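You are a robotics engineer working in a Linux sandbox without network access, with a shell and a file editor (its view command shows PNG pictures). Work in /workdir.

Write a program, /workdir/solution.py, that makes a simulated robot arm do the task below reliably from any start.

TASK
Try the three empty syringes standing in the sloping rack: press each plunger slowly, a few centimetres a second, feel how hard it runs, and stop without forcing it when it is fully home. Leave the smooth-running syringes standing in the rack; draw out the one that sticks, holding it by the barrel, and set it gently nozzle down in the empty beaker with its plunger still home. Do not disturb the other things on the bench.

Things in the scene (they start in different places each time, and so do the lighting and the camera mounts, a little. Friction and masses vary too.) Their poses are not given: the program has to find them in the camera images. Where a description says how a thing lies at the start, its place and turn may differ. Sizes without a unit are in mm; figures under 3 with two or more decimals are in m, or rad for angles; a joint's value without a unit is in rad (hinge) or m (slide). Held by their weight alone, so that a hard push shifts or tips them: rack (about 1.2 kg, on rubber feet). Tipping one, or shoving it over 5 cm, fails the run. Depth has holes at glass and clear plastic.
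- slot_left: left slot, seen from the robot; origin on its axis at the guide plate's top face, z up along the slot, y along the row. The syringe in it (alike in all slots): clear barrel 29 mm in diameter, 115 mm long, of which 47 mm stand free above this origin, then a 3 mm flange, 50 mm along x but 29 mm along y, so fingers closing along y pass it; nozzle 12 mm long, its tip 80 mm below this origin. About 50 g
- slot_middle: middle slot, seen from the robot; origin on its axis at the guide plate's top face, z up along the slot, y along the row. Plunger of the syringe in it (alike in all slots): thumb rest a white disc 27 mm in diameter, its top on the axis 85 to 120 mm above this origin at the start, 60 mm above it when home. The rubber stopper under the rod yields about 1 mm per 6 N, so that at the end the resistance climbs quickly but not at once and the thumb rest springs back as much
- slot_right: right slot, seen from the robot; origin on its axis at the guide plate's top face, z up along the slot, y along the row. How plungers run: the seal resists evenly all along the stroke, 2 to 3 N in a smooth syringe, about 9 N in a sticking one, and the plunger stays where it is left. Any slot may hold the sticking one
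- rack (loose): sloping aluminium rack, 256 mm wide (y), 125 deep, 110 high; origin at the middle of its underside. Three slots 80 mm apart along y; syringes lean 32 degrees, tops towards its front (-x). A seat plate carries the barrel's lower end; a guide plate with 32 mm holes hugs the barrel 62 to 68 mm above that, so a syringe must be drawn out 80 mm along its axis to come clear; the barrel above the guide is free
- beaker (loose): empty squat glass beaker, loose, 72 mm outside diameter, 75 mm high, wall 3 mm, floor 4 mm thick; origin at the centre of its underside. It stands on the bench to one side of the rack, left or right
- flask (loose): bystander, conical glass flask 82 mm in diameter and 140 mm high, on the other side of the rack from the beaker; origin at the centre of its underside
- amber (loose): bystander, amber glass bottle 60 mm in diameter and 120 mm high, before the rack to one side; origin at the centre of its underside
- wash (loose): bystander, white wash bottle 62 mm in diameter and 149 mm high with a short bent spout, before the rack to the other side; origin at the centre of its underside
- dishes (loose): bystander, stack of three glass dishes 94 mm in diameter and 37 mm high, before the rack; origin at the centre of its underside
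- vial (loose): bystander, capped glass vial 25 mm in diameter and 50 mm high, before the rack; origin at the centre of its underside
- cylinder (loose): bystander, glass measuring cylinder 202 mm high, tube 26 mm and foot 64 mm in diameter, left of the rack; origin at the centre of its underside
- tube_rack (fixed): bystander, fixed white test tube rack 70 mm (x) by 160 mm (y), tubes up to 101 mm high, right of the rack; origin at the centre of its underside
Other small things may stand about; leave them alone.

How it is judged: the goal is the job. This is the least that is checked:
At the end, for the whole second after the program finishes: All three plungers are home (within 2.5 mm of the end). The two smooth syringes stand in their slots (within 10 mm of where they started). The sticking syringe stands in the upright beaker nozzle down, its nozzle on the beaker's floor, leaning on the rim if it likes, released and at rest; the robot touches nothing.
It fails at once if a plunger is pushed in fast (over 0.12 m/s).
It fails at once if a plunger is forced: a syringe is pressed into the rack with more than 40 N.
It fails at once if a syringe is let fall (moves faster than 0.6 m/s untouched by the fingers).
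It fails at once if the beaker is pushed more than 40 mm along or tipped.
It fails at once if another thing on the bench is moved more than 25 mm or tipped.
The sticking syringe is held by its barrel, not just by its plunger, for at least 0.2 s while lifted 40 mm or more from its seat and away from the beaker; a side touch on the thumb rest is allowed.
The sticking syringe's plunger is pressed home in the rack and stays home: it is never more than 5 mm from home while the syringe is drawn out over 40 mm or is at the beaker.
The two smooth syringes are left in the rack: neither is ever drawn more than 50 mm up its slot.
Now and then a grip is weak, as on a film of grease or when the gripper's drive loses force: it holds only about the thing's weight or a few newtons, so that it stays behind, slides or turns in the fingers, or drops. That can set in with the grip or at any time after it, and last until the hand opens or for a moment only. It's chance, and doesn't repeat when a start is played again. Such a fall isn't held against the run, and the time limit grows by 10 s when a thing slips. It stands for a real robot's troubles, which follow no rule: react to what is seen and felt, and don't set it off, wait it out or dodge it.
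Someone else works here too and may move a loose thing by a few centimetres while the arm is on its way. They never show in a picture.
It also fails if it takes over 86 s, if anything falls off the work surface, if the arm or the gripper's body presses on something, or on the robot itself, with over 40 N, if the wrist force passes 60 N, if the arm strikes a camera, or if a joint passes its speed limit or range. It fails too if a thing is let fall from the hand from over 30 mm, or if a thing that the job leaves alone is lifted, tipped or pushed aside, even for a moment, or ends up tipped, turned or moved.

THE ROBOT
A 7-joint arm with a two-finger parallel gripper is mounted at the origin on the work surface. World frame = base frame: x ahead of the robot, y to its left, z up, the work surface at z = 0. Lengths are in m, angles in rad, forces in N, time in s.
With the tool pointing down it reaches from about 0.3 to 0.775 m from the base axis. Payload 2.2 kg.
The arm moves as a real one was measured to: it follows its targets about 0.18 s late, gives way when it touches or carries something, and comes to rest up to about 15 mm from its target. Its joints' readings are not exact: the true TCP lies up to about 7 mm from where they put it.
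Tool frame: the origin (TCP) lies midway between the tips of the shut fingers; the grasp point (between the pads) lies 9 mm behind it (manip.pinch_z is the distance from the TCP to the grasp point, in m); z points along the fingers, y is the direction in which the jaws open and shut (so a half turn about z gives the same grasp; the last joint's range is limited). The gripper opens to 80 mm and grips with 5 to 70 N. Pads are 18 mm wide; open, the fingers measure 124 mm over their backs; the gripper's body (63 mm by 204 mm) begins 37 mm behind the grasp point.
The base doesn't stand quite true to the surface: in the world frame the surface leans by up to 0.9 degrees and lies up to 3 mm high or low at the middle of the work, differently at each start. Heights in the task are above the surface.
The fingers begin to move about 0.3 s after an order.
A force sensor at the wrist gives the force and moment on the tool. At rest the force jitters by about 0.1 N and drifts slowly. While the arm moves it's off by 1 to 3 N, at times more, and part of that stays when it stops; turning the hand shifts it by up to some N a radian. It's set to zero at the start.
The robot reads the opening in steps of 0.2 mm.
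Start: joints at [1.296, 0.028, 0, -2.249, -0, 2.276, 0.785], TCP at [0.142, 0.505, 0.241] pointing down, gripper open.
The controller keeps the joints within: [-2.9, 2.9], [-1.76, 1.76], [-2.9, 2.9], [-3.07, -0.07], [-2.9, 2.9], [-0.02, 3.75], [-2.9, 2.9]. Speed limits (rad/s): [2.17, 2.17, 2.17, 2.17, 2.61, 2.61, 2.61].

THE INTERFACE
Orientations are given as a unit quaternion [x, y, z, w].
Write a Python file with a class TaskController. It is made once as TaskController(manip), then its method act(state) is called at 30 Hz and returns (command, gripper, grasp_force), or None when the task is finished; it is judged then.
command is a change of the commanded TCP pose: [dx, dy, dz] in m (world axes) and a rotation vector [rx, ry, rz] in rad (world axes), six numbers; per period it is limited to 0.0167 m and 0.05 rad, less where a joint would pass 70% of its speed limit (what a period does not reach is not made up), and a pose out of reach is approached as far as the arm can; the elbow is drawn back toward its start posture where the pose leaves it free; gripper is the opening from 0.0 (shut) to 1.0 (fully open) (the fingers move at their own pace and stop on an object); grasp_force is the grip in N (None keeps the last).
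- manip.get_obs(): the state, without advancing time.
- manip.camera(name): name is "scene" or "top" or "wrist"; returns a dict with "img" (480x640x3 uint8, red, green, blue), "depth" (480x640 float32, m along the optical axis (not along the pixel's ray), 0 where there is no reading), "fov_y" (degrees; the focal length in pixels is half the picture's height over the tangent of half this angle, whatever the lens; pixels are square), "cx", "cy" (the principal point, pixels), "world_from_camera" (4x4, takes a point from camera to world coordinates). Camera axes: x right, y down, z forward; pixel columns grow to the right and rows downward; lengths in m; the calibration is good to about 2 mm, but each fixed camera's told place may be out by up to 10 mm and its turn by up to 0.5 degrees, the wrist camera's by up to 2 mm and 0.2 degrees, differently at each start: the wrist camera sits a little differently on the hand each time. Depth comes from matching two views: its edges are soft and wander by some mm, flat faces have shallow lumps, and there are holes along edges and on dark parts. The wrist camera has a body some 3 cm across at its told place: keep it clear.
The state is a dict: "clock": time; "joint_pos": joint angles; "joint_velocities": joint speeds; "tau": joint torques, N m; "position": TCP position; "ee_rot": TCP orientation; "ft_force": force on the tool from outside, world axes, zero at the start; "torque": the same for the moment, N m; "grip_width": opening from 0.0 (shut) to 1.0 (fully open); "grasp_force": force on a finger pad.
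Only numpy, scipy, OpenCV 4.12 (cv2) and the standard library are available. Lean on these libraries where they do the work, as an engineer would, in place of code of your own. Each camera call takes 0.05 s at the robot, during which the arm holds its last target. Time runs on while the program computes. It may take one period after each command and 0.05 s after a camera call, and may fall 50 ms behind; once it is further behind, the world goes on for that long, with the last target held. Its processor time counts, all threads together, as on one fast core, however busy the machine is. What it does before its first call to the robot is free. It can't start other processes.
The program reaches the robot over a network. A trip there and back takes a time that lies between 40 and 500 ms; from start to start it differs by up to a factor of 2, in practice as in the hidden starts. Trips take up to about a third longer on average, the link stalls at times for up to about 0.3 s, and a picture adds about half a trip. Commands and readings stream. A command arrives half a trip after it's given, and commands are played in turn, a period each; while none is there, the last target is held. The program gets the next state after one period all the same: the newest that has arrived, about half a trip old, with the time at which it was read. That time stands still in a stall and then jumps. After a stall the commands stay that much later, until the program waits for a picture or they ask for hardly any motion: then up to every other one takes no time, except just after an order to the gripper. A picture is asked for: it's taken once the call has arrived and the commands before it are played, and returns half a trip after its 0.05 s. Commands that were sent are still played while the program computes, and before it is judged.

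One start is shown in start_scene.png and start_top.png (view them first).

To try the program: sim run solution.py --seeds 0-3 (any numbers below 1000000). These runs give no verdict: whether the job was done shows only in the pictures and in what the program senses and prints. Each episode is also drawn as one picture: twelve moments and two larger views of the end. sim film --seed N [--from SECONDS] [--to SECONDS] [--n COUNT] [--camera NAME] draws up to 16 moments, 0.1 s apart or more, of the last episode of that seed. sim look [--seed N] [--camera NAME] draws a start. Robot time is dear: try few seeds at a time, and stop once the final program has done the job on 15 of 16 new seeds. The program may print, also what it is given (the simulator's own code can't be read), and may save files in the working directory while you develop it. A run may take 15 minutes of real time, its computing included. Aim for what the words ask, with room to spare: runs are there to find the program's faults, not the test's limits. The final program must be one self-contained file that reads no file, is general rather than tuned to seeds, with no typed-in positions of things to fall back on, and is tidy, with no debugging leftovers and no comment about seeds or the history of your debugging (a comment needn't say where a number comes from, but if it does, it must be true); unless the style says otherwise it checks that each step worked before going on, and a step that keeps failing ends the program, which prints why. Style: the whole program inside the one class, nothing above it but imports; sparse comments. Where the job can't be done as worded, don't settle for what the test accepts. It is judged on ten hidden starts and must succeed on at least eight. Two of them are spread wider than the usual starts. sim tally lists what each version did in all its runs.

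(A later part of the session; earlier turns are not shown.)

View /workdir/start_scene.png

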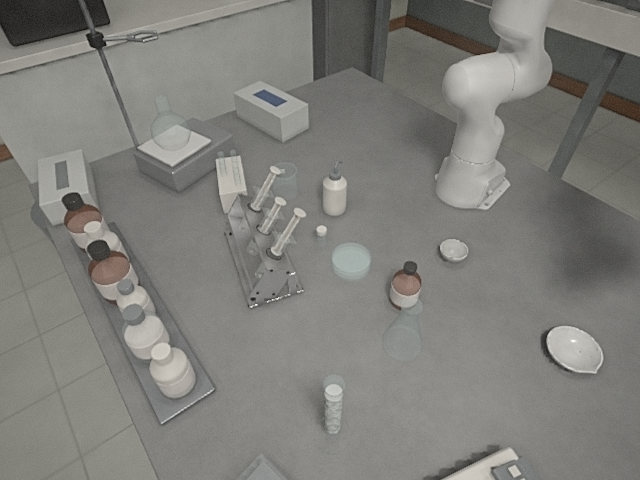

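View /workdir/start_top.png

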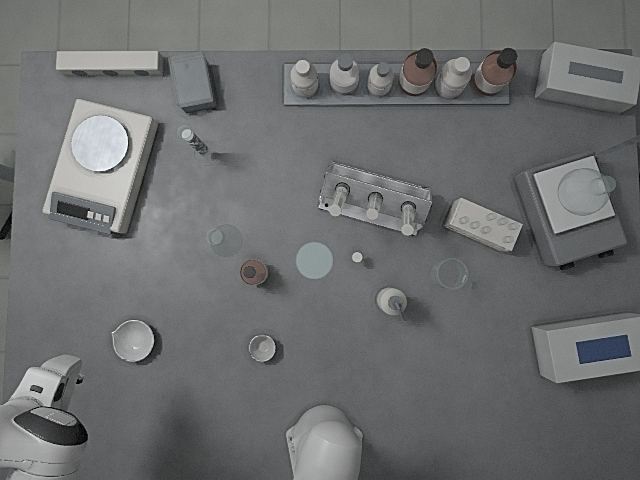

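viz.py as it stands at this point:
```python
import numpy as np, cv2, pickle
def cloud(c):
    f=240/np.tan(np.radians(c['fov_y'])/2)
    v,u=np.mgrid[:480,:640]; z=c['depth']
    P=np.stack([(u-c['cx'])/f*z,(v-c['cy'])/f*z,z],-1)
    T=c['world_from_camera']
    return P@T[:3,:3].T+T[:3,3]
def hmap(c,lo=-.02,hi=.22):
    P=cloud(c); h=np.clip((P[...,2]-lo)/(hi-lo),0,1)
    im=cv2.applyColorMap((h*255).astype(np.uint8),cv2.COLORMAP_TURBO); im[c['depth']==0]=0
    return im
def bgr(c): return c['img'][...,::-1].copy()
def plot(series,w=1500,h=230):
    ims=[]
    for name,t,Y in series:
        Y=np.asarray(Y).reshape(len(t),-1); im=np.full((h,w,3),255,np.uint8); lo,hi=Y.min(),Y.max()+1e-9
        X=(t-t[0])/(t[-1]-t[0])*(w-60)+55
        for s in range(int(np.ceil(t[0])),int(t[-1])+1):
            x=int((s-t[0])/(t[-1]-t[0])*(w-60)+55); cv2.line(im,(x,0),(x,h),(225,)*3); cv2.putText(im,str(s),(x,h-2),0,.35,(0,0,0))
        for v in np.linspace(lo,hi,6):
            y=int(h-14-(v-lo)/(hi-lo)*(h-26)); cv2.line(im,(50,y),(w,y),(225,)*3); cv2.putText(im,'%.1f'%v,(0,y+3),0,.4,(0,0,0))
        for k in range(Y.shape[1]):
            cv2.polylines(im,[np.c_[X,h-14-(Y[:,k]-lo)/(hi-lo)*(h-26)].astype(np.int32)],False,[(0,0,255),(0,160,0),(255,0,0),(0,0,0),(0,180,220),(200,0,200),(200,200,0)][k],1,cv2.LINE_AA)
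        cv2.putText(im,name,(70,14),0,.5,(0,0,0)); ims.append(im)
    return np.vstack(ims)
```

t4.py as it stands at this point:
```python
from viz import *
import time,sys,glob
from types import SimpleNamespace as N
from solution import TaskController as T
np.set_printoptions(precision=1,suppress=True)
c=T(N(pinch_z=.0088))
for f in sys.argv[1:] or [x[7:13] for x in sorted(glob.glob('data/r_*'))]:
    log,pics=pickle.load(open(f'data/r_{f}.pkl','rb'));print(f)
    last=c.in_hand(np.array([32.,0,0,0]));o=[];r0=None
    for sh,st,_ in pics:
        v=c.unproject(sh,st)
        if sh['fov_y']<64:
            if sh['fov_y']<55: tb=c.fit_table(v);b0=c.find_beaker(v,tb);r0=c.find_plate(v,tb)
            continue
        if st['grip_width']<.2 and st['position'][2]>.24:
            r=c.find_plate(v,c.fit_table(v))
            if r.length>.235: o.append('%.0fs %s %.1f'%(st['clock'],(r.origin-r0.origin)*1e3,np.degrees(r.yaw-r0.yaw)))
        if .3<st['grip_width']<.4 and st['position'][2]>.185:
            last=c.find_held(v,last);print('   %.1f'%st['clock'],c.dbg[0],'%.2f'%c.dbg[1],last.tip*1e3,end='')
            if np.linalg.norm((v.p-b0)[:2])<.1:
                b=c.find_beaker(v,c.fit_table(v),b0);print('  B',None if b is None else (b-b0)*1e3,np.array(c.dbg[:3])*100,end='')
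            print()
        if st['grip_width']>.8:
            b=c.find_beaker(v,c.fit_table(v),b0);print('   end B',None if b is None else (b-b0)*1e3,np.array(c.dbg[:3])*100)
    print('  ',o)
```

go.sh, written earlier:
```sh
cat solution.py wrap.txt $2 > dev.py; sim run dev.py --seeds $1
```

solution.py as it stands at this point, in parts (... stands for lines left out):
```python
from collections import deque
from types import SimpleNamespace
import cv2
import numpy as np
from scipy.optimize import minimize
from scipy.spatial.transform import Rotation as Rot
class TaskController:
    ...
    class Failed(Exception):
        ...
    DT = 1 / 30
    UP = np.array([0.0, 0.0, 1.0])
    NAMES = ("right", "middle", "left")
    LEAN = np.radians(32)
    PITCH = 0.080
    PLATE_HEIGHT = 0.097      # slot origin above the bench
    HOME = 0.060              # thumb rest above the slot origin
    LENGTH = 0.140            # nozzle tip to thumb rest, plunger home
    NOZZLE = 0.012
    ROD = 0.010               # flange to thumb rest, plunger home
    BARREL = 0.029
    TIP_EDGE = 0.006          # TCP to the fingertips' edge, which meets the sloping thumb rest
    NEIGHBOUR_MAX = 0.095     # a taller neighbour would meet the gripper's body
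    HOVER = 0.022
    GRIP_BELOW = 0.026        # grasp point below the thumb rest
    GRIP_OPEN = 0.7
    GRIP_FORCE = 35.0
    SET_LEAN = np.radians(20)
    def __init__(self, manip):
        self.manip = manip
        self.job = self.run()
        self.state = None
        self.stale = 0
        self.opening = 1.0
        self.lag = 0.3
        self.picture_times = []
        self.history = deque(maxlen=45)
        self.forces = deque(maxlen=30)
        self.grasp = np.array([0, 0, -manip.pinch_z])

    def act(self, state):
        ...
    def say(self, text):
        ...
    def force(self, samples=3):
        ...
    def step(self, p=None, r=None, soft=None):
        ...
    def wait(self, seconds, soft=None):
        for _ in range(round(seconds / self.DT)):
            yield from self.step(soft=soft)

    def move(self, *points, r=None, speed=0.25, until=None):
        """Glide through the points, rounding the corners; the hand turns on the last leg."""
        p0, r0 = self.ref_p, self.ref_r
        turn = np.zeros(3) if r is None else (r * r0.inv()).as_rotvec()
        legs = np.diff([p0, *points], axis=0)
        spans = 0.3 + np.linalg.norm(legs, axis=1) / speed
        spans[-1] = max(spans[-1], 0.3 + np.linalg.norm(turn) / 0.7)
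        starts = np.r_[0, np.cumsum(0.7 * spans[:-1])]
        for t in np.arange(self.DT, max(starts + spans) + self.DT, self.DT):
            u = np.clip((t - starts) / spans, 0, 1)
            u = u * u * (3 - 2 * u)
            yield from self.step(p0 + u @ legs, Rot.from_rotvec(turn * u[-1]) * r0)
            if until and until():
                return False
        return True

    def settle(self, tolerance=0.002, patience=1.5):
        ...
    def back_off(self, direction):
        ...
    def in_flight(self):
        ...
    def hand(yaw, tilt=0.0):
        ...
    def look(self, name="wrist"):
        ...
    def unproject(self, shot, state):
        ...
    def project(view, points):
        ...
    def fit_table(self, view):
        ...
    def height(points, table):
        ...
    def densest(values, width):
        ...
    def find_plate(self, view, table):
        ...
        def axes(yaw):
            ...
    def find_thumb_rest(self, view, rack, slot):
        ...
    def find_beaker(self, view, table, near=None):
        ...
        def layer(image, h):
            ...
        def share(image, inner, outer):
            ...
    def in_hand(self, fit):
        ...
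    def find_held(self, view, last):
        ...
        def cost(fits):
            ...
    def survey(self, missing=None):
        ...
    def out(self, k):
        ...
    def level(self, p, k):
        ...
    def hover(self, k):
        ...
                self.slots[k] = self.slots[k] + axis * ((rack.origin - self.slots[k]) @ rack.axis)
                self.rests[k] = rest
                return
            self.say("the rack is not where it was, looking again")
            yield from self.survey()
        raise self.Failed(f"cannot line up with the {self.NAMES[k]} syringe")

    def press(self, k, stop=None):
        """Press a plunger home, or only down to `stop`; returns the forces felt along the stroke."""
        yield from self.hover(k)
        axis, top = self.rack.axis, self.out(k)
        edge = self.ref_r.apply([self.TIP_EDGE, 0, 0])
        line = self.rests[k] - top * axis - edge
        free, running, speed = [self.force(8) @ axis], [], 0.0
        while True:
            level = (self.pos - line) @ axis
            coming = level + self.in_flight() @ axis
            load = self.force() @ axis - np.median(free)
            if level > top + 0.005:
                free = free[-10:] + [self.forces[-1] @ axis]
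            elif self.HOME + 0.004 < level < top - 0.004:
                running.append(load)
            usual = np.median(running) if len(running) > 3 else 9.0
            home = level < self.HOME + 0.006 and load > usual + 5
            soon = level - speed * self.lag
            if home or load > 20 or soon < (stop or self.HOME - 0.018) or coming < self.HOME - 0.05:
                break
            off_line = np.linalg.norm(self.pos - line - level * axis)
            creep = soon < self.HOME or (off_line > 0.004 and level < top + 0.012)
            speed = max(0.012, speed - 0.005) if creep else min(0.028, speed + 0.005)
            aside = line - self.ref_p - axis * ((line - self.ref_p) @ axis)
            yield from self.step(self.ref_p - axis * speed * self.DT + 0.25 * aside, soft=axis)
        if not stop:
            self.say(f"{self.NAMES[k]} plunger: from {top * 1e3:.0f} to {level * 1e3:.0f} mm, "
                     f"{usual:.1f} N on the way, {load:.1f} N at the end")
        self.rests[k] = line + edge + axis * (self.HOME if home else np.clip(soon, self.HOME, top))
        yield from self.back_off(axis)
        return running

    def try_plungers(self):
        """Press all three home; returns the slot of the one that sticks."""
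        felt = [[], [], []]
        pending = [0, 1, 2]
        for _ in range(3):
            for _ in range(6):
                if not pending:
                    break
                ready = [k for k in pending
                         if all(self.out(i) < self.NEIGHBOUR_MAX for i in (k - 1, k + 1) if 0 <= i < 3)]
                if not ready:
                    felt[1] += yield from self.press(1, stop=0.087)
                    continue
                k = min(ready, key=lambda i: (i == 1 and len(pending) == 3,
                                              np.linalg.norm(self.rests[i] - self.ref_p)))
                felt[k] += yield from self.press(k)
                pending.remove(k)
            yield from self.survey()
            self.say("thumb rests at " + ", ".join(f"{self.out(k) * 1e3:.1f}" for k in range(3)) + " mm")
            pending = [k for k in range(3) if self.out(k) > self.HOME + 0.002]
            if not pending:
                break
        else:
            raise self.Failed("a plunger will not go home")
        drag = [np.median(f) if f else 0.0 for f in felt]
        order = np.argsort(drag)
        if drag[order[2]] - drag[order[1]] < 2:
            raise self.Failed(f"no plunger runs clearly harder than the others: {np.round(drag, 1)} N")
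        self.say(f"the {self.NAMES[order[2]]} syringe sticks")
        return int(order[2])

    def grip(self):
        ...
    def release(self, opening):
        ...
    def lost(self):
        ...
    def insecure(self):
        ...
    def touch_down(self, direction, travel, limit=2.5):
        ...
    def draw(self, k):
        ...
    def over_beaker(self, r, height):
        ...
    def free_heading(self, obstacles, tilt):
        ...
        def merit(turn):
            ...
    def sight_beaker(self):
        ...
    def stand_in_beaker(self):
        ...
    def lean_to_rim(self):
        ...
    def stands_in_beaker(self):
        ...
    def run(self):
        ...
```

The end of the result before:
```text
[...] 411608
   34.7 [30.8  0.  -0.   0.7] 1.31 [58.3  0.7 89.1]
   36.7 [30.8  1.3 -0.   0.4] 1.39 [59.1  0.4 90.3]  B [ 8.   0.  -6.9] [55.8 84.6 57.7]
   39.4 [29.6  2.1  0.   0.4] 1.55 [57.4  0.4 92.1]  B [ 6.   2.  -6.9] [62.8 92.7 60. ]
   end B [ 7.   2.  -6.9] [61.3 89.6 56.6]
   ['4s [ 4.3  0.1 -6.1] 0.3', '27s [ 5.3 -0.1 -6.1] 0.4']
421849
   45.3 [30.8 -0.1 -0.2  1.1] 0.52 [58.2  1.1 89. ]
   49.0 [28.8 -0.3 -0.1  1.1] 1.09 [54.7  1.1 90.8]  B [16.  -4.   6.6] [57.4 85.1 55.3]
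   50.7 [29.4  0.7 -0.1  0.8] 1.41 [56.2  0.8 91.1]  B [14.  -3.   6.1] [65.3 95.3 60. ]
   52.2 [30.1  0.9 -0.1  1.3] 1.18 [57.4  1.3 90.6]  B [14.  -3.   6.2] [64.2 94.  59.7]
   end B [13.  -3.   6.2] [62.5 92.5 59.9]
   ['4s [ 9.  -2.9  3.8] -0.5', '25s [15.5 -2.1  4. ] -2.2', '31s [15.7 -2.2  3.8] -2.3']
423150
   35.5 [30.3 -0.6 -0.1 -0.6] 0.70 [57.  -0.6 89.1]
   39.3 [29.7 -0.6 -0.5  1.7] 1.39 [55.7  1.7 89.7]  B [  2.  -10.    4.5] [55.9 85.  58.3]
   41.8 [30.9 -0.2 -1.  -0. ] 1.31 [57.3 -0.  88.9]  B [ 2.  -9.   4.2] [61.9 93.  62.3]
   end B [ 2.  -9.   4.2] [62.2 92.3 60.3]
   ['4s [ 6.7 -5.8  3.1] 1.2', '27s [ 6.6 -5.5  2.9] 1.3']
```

```bash
cd /workdir; cat > t7.py <<'E'
from viz import *
import sys,glob
from scipy.spatial.transform import Rotation as Rot
ims=[]
for f in sys.argv[1:]:
    log,pics=pickle.load(open(f'data/r_{f}.pkl','rb'))
    t=np.array([l[0]['clock'] for l in log]);p=np.array([l[0]['position'] for l in log]);F=np.array([l[0]['ft_force'] for l in log]);g=np.array([l[0]['grasp_force']*(l[0]['grip_width']<.1) for l in log])
    j=g.argmax();S=(Rot.from_quat(log[j][2])*Rot.from_euler('x',np.pi)*Rot.from_euler('y',-32,degrees=True)).inv()
    a=j
    while g[a]>.1:a-=1
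    F=S.apply(F-np.median(F[a-10:a],0));m=slice(j-75,j+25);P=S.apply(p-p[j])*1e3
    ims.append(plot([(f+' F',t[m],F[m]),('pos',t[m],np.clip(P[m],-10,15))],w=620,h=300))
while len(ims)%3: ims.append(ims[0]*0)
cv2.imwrite('a.png',np.vstack([np.hstack(ims[k:k+3]) for k in range(0,len(ims),3)]))
E
python3 t7.py 358391 421849 386604 398741 370780 411608
```

View /workdir/a.png

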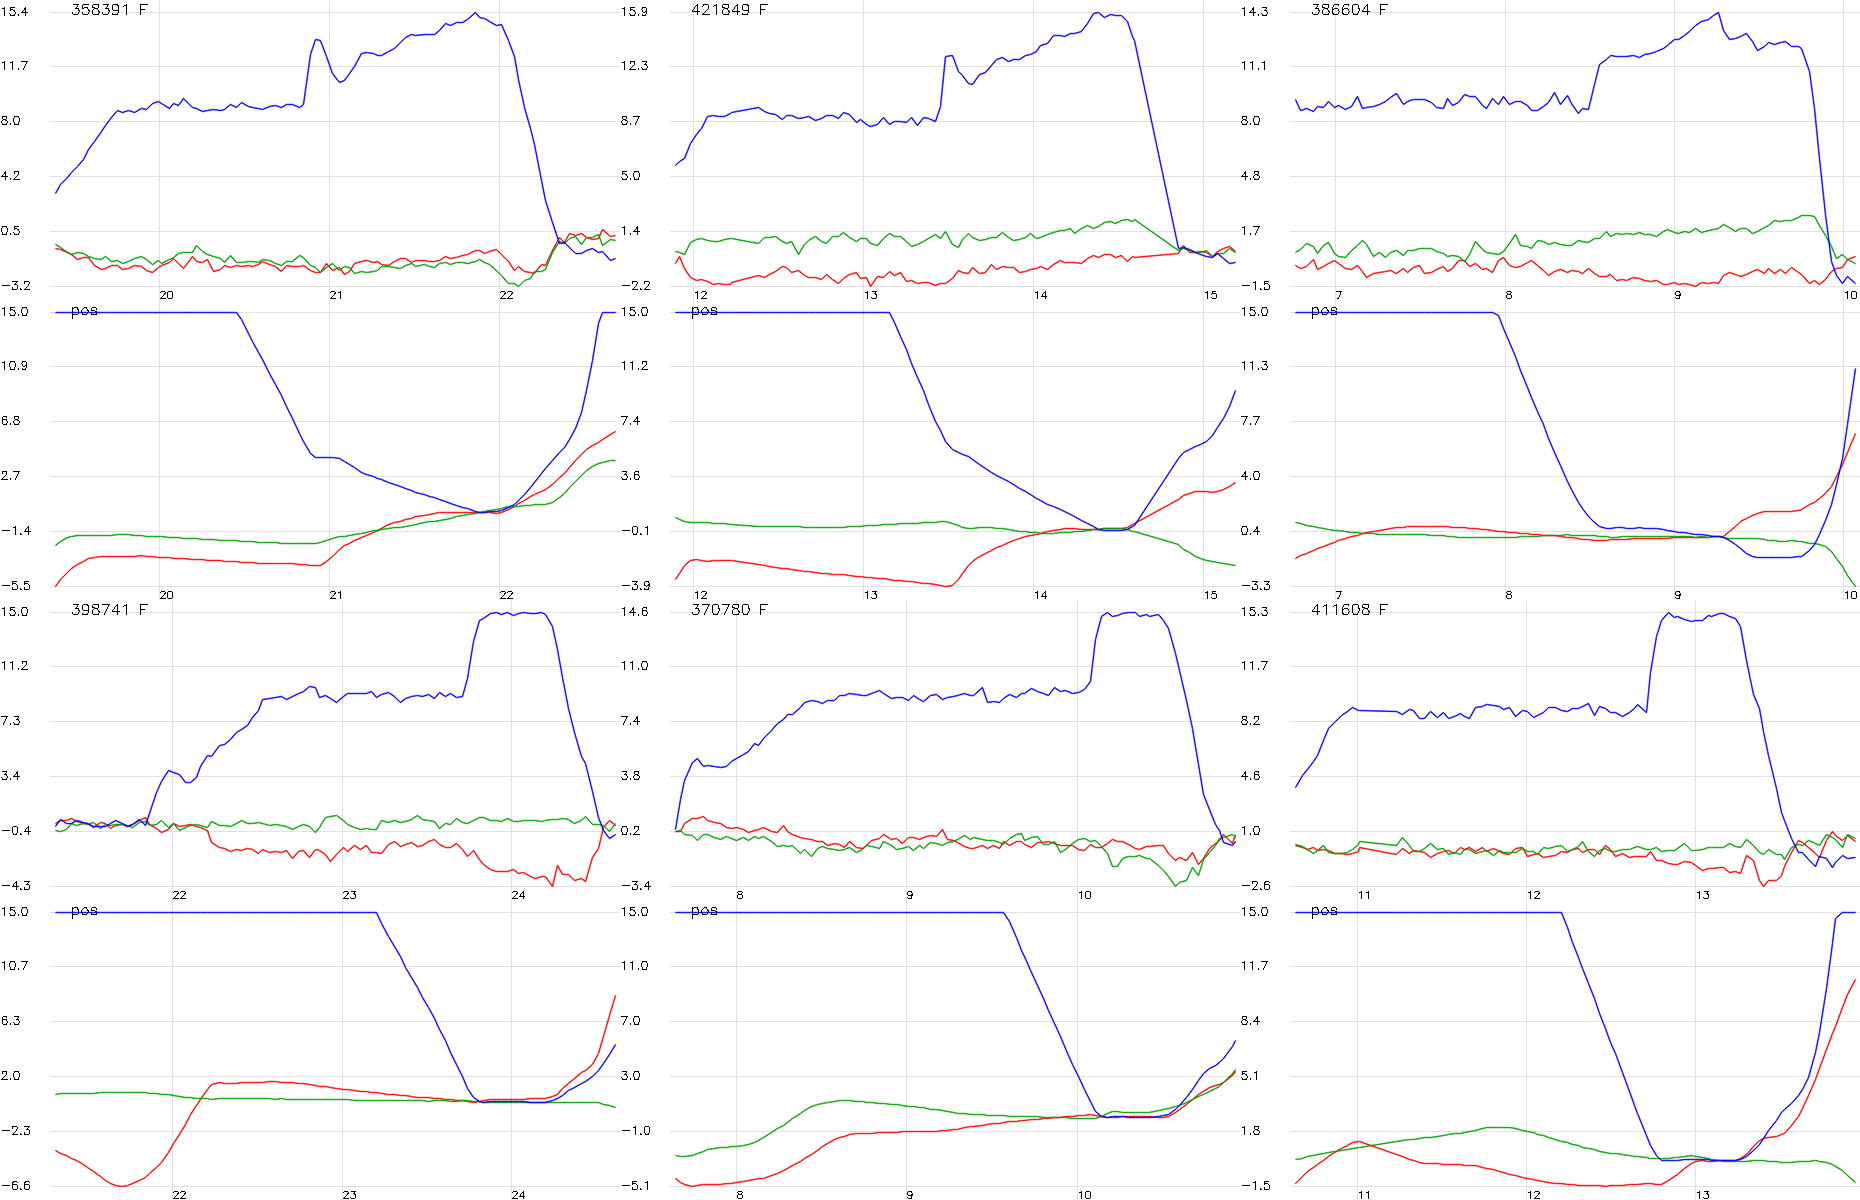

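```bash
cd /workdir; python3 - <<'E'
s=open('solution.py').read()
def rep(a,b):
    global s
    assert s.count(a)==1,a
    s=s.replace(a,b)
a=s.index("    def press(");b=s.index("    def try_plungers")
s=s[:a]+'''    def press(self, k, stop=None):
        """Press a plunger home, or only down to `stop`, and note the force it runs at."""
        yield from self.hover(k)
        uphill, axis, top = self.rack.frame[:, 0], self.rack.axis, self.out(k)
        edge = self.ref_r.apply([self.TIP_EDGE, 0, 0])
        line = self.rests[k] - top * axis - edge
        free, running, speed, shift = deque([self.force(8)], maxlen=12), [], 0.0, 0.0
        while True:
            level = (self.pos - line) @ axis
            soon = level - speed * self.lag
            push = self.force() - np.median(free, axis=0)
            load = push @ axis
            if level > top + 0.005:
                free.append(self.forces[-1])
            elif self.HOME + 0.005 < level < top - 0.004:
                running.append(load)
            usual = np.median(running[-12:] or self.felt[k] or [self.STICKING])
            home = level < self.HOME + 0.005 and load > usual + 2
            overrun = soon < (stop or self.HOME - 0.015) or (self.ref_p - line) @ axis < 0.005
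            if home or overrun or load > 18:
                break
            off_line = np.linalg.norm(self.pos - line - level * axis) > 0.004 and not running
            if soon < self.HOME + 0.005 or (off_line and level < top + 0.012):
                speed = max(0.010, speed - 0.006)
            else:
                speed = min(0.028, speed + 0.005)
            if load > 5:
                # Dragging the thumb rest downhill aims a hard push at the bench, so the rack stays put.
                shift = np.clip(shift + 0.005 * (push @ uphill - 0.2 * load) * self.DT, -0.007, 0)
            aside = line + shift * uphill - self.ref_p
            aside -= axis * (aside @ axis)
            yield from self.step(self.ref_p - axis * speed * self.DT + 0.25 * aside, soft=axis)
        self.felt[k] += running
        self.rests[k] = line + edge + axis * (self.HOME if home else np.clip(soon, self.HOME, top))
        if not stop:
            self.say(f"{self.NAMES[k]} plunger: from {top * 1e3:.0f} to {level * 1e3:.0f} mm, "
                     f"{usual:.1f} N on the way, {load:.1f} N at the end")
        yield from self.back_off(axis)

'''+s[b:]
rep("        felt = [[], [], []]\n","")
rep("felt[1] += yield from","yield from");rep("felt[k] += yield from","yield from")
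rep("for f in felt]","for f in self.felt]")
rep("        self.grasp =","        self.felt = [[], [], []]\n        self.grasp =")
rep("    HOVER =","    STICKING = 9.0\n    HOVER =")
rep("if self.out(k) > self.HOME + 0.002]","if self.out(k) > self.HOME + 0.0013]")
open('solution.py','w').write(s)
E
sh go.sh 6-7; sh go.sh 9;  python3 t4.py 358391 421849 398741;python3 t7.py 358391 421849 398741
```

View /workdir/a.png

```text
seed 6: ran (61.7 s, 0.38 s of it while the program computed)
  peaks (forces smoothed over 0.04 s; joint_speed as a share of its limit): {'wrist_N': 12.08, 'joint_speed': 0.35}
  printed:
    [ 13.5 s] left plunger: from 90 to 58 mm, 8.7 N on the way, 10.8 N at the end
    [ 20.1 s] right plunger: from 105 to 59 mm, 3.0 N on the way, 5.7 N at the end
    [ 25.9 s] middle plunger: from 87 to 60 mm, 2.2 N on the way, 4.3 N at the end
    [ 27.4 s] thumb rests at 59.7, 59.7, 59.7 mm
    [ 27.4 s] the left syringe sticks
    [ 32.6 s] the grip is not firm (slid -1 mm), putting the syringe back
    [ 39.0 s] the grip is not firm (slid -1 mm), putting the syringe back
    [ 51.5 s] DBG [0.581  0.336  0.0066] [29.3  0.   0.1 -0.3] 1.26
    [ 51.5 s] DBG heading (np.float64(0.0), np.float64(0.04), np.float64(0.04))
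    [ 53.2 s] DBG [0.58   0.337  0.0062] [29.8  0.   0.1  0.8] 1.35
    [ 57.5 s] DBG down -1.8 True
    [ 60.0 s] the sticking syringe stands in the beaker
    log 421849 lag 0.29
seed 7: ran (43.75 s, 0.33 s of it while the program computed)
  peaks (forces smoothed over 0.04 s; joint_speed as a share of its limit): {'wrist_N': 11.7, 'joint_speed': 0.27}
  printed:
    [  9.3 s] right plunger: from 113 to 61 mm, 2.4 N on the way, 4.8 N at the end
    [ 14.9 s] left plunger: from 98 to 61 mm, 1.5 N on the way, 4.0 N at the end
    [ 20.7 s] middle plunger: from 85 to 60 mm, 8.9 N on the way, 11.3 N at the end
    [ 22.3 s] thumb rests at 59.9, 59.9, 60.0 mm
    [ 22.3 s] the middle syringe sticks
    [ 32.5 s] DBG [0.42   0.205  0.0047] [30.6  0.4 -0.  -0.1] 1.03
    [ 32.5 s] DBG heading (np.float64(59.99999999999999), np.float64(0.03371681469282042), np.float64(0.030181857522756688))
    [ 35.7 s] DBG [0.417  0.208  0.0043] [30.   1.1 -0.  -0. ] 1.58
    [ 39.7 s] DBG down -1.4 True
    [ 42.1 s] the sticking syringe stands in the beaker
    log 358391 lag 0.31
seed 6 drawn, picture: /workdir/pics/film_22_6.png
seed 7 drawn, picture: /workdir/pics/film_22_7.png
2 run
seed 9: ran (47.13 s, 0.35 s of it while the program computed)
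  peaks (forces smoothed over 0.04 s; joint_speed as a share of its limit): {'wrist_N': 12.03, 'joint_speed': 0.22}
  printed:
    [ 11.9 s] left plunger: from 94 to 61 mm, 2.5 N on the way, 5.1 N at the end
    [ 17.6 s] right plunger: from 95 to 61 mm, 1.6 N on the way, 4.2 N at the end
    [ 23.6 s] middle plunger: from 88 to 59 mm, 9.3 N on the way, 11.4 N at the end
    [ 25.2 s] thumb rests at 59.9, 60.1, 60.2 mm
    [ 25.2 s] the middle syringe sticks
    [ 36.0 s] DBG [ 0.543  -0.406   0.0034] [29.3 -0.2 -0.6  3.5] 1.20
    [ 36.0 s] DBG heading (np.float64(0.0), np.float64(0.04), np.float64(0.04))
    [ 38.6 s] DBG [ 0.544 -0.404  0.003] [30.3  1.1 -0.7  1. ] 1.42
    [ 43.1 s] DBG down -0.6 True
    [ 45.5 s] the sticking syringe stands in the beaker
    log 398741 lag 0.29
seed 9 drawn, picture: /workdir/pics/film_23_9.png
1 run
358391
   30.2 [30.7  0.3 -0.  -0. ] 0.62 [58.3 -0.  89.5]
   32.7 [30.6  0.4 -0.  -0.1] 1.03 [58.3 -0.1 89.6]  B [12. -1.  4.] [61.2 90.5 58.6]
   35.9 [30.   1.1 -0.  -0. ] 1.58 [57.5 -0.  90.9]  B [9.  2.  3.7] [64.3 94.1 59.5]
   end B [9.  2.  3.8] [63.4 92.5 58.3]
   ['4s [ 9.1 -4.4  4.6] 0.1', '22s [ 9.  -5.1  4.5] 0.0']
421849
   48.7 [30.5 -0.   0.   0.9] 0.56 [57.8  0.9 89.4]
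   51.7 [29.3  0.   0.1 -0.3] 1.26 [55.9 -0.3 90.7]  B [15.  -4.   6.3] [57.1 84.8 55.4]
   53.4 [29.8  0.   0.1  0.8] 1.35 [56.8  0.8 90.2]  B [14.  -3.   5.9] [65.1 94.8 59.4]
   end B [14.  -4.   6.1] [63.5 93.  58.9]
   ['4s [ 9.  -3.1  3.8] -0.4', '28s [ 8.5 -3.7  3.8] -0.6']
398741
   33.0 [29.9 -0.  -0.1  1.4] 0.40 [56.7  1.4 90. ]
   36.2 [29.3 -0.2 -0.6  3.5] 1.20 [55.2  3.5 90.4]  B [-11.  -18.    3.7] [59.5 87.4 55.9]
   38.9 [30.3  1.1 -0.7  1. ] 1.42 [57.4  1.  90.6]  B [-10.  -16.    3.4] [61.5 89.7 56.3]
   end B [-10.  -16.    3.3] [61.4 88.8 54.9]
   ['4s [ -5.6 -13.    4.7] 0.2', '25s [ -5.3 -13.2   4.4] 0.0']
```

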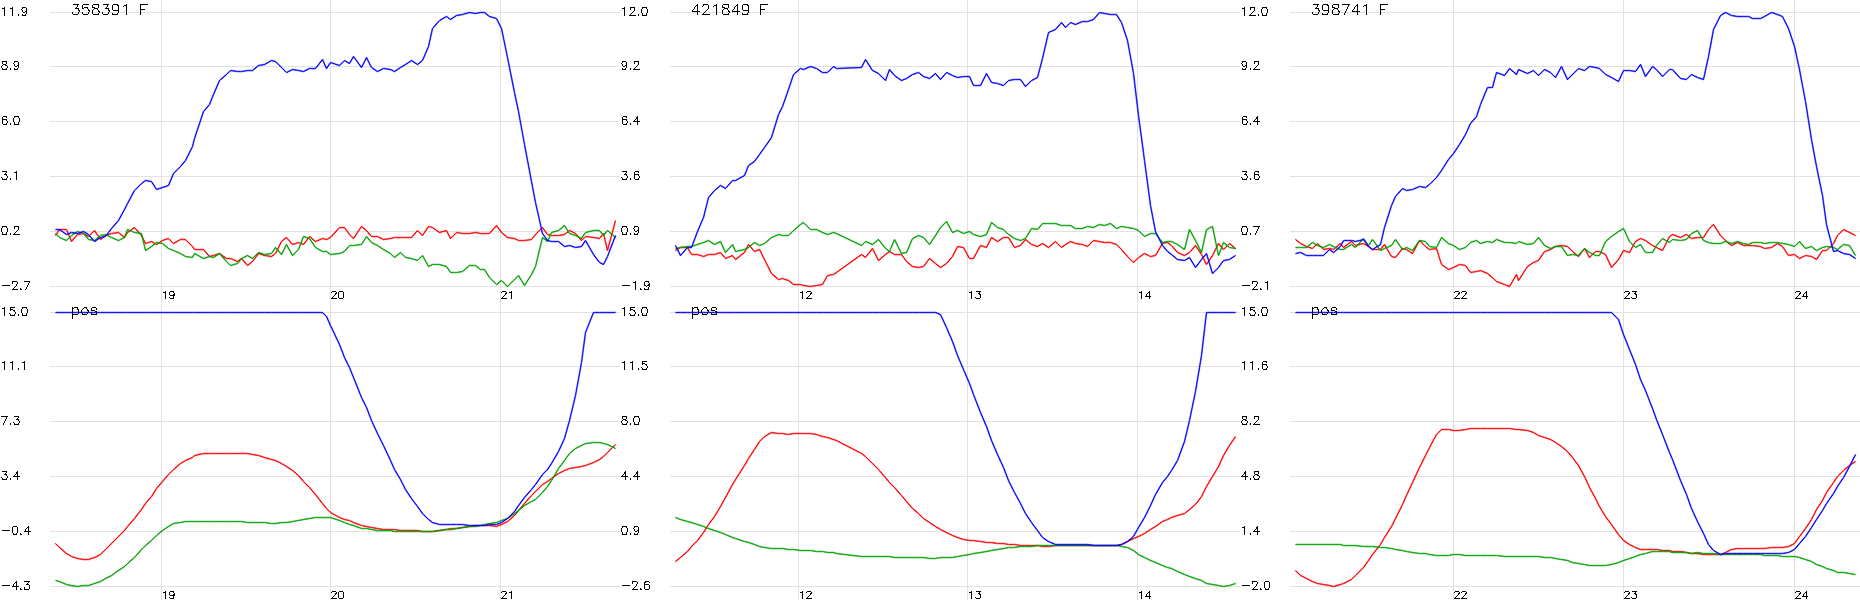

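```bash
cd /workdir; python3 - <<'E'
s=open('solution.py').read()
def rep(a,b):
    global s
    assert s.count(a)==1,a
    s=s.replace(a,b)
rep('''        self.felt[k] += running
''','''        if running and np.median(running) > 0.7:
            self.felt[k] += running
''')
rep('''        yield from self.back_off(axis)

    def try''','''        yield from self.back_off(axis)
        if not (home or stop and overrun):
            self.say("the end of the stroke was not felt, looking again")
            yield from self.survey()

    def try''')
open('solution.py','w').write(s)
E
python3 - <<'E'
import pickle,glob,numpy as np
for f in sorted(glob.glob('/workdir/data/r_*')):
    log,_=pickle.load(open(f,'rb'))
    o=[(round(l[0]['clock'],1),round(l[0]['grasp_force'],1)) for l in log if l[5]==0 and .3<l[0]['grip_width']<.37 and 0.2<l[0]['grasp_force']<30]
    print(f[-10:],o[::12])
E
cat > f_base.txt <<'E'

Logged = TaskController
class Quick(Logged):
    # test rig: presses only as needed is the same; faults are injected through hook()
    hold_open = 0
    def act(s, st):
        out = Logged.act(s, st)
        if out is not None:
            if s.hook(): s.hold_open = s.TICKS; print('INJECT', st['clock'])
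            if s.hold_open > 0:
                s.hold_open -= 1; out = (out[0], s.OPEN, out[2])
        return out
E
cat f_base.txt - > f1.txt <<'E'
class TaskController(Quick):
    TICKS=2; OPEN=0.375; done=False; shifted=False
    def survey(s, missing=None):
        if not s.shifted:
            s.shifted=True; s.rack.origin=s.rack.origin+[0.03,-0.04,0]; s.beaker=s.beaker+[-0.035,0.03,0]
        yield from Logged.survey(s, missing)
    def hook(s):
        if not s.done and hasattr(s,'held') and s.pos[2]>0.27:
            s.done=True; return True
E
cat f_base.txt - > f2.txt <<'E'
class TaskController(Quick):
    TICKS=12; OPEN=0.39; n=0
    def hook(s):
        if s.n==0 and .027<s.width<.03 and s.state['grasp_force']>20 and s.pos[2]>0.165:
            s.n=1; return True
        if s.n==1 and hasattr(s,'held') and .027<s.width<.03 and s.pos[2]>.25 and np.linalg.norm((s.pos-s.beaker)[:2])<.13:
            s.n=2; return True
E
sh go.sh 13 f1.txt; sh go.sh 14-15 f2.txt
```

```text
358391.pkl []
370780.pkl []
378612.pkl [(28.9, 0.6)]
380144.pkl []
382846.pkl [(34.7, 19.6), (35.4, 4.4), (35.8, 4.4)]
383573.pkl [(33.2, 3.4)]
384033.pkl [(31.0, 0.2)]
386604.pkl []
398741.pkl [(29.6, 2.3)]
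411608.pkl []
421849.pkl [(32.1, 1.6), (33.0, 1.4), (33.4, 1.4), (38.9, 2.6), (39.5, 2.6)]
423150.pkl []
seed 13: ran (54.23 s, 0.38 s of it while the program computed)
  peaks (forces smoothed over 0.04 s; joint_speed as a share of its limit): {'wrist_N': 13.05, 'joint_speed': 0.28}
  printed:
    [ 14.8 s] left plunger: from 111 to 60 mm, 2.9 N on the way, 5.5 N at the end
    [ 20.9 s] middle plunger: from 86 to 58 mm, 9.2 N on the way, 11.6 N at the end
    [ 26.7 s] right plunger: from 91 to 60 mm, 1.7 N on the way, 4.5 N at the end
    [ 28.4 s] thumb rests at 59.8, 59.7, 59.8 mm
    [ 28.4 s] the middle syringe sticks
    INJECT 37.4917
    [ 39.0 s] DBG [0.479  0.315  0.0063] [20.9 15.4 -0.  -0.7] 1.61
    [ 39.0 s] DBG heading (np.float64(-75.0), np.float64(0.032146018366025514), np.float64(0.018595384200723746))
    [ 43.3 s] DBG [0.473  0.313  0.0048] [21.5 15.9 -0.   0.6] 1.79
    [ 44.7 s] DBG [0.473  0.313  0.0049] [21.4 15.1 -0.2  0.8] 1.74
    [ 49.1 s] DBG down -0.6 True
    [ 52.5 s] the sticking syringe stands in the beaker
    log 418402 lag 0.33
seed 13 drawn, picture: /workdir/pics/film_24_13.png
1 run
seed 14: ran (35.73 s, 0.21 s of it while the program computed)
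  peaks (forces smoothed over 0.04 s; joint_speed as a share of its limit): {'wrist_N': 11.65, 'joint_speed': 0.26}
  printed:
    [  9.4 s] left plunger: from 110 to 59 mm, 8.8 N on the way, 11.2 N at the end
    [ 15.5 s] right plunger: from 104 to 61 mm, 2.9 N on the way, 4.9 N at the end
    [ 20.6 s] middle plunger: from 86 to 61 mm, 2.0 N on the way, 4.1 N at the end
    [ 22.1 s] thumb rests at 59.8, 59.9, 60.0 mm
    [ 22.1 s] the left syringe sticks
    INJECT 28.8333
    [ 32.5 s] the syringe was dropped
    [ 34.1 s] giving up: the syringe is neither in its slot nor in the beaker
    log 395278 lag 0.28
seed 15: ran (40.92 s, 0.21 s of it while the program computed)
  peaks (forces smoothed over 0.04 s; joint_speed as a share of its limit): {'wrist_N': 12.08, 'joint_speed': 0.26}
  printed:
    [ 12.6 s] left plunger: from 108 to 60 mm, 2.9 N on the way, 5.2 N at the end
    [ 17.9 s] middle plunger: from 86 to 61 mm, 1.8 N on the way, 4.0 N at the end
    [ 23.6 s] right plunger: from 87 to 59 mm, 9.0 N on the way, 11.1 N at the end
    [ 25.4 s] thumb rests at 59.8, 59.9, 60.0 mm
    [ 25.4 s] the right syringe sticks
    INJECT 33.725
    [ 37.3 s] the syringe was dropped
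    [ 39.3 s] giving up: the syringe is neither in its slot nor in the beaker
    log 379551 lag 0.31
seed 14 drawn, picture: /workdir/pics/film_26_14.png
seed 15 drawn, picture: /workdir/pics/film_26_15.png
2 run
```

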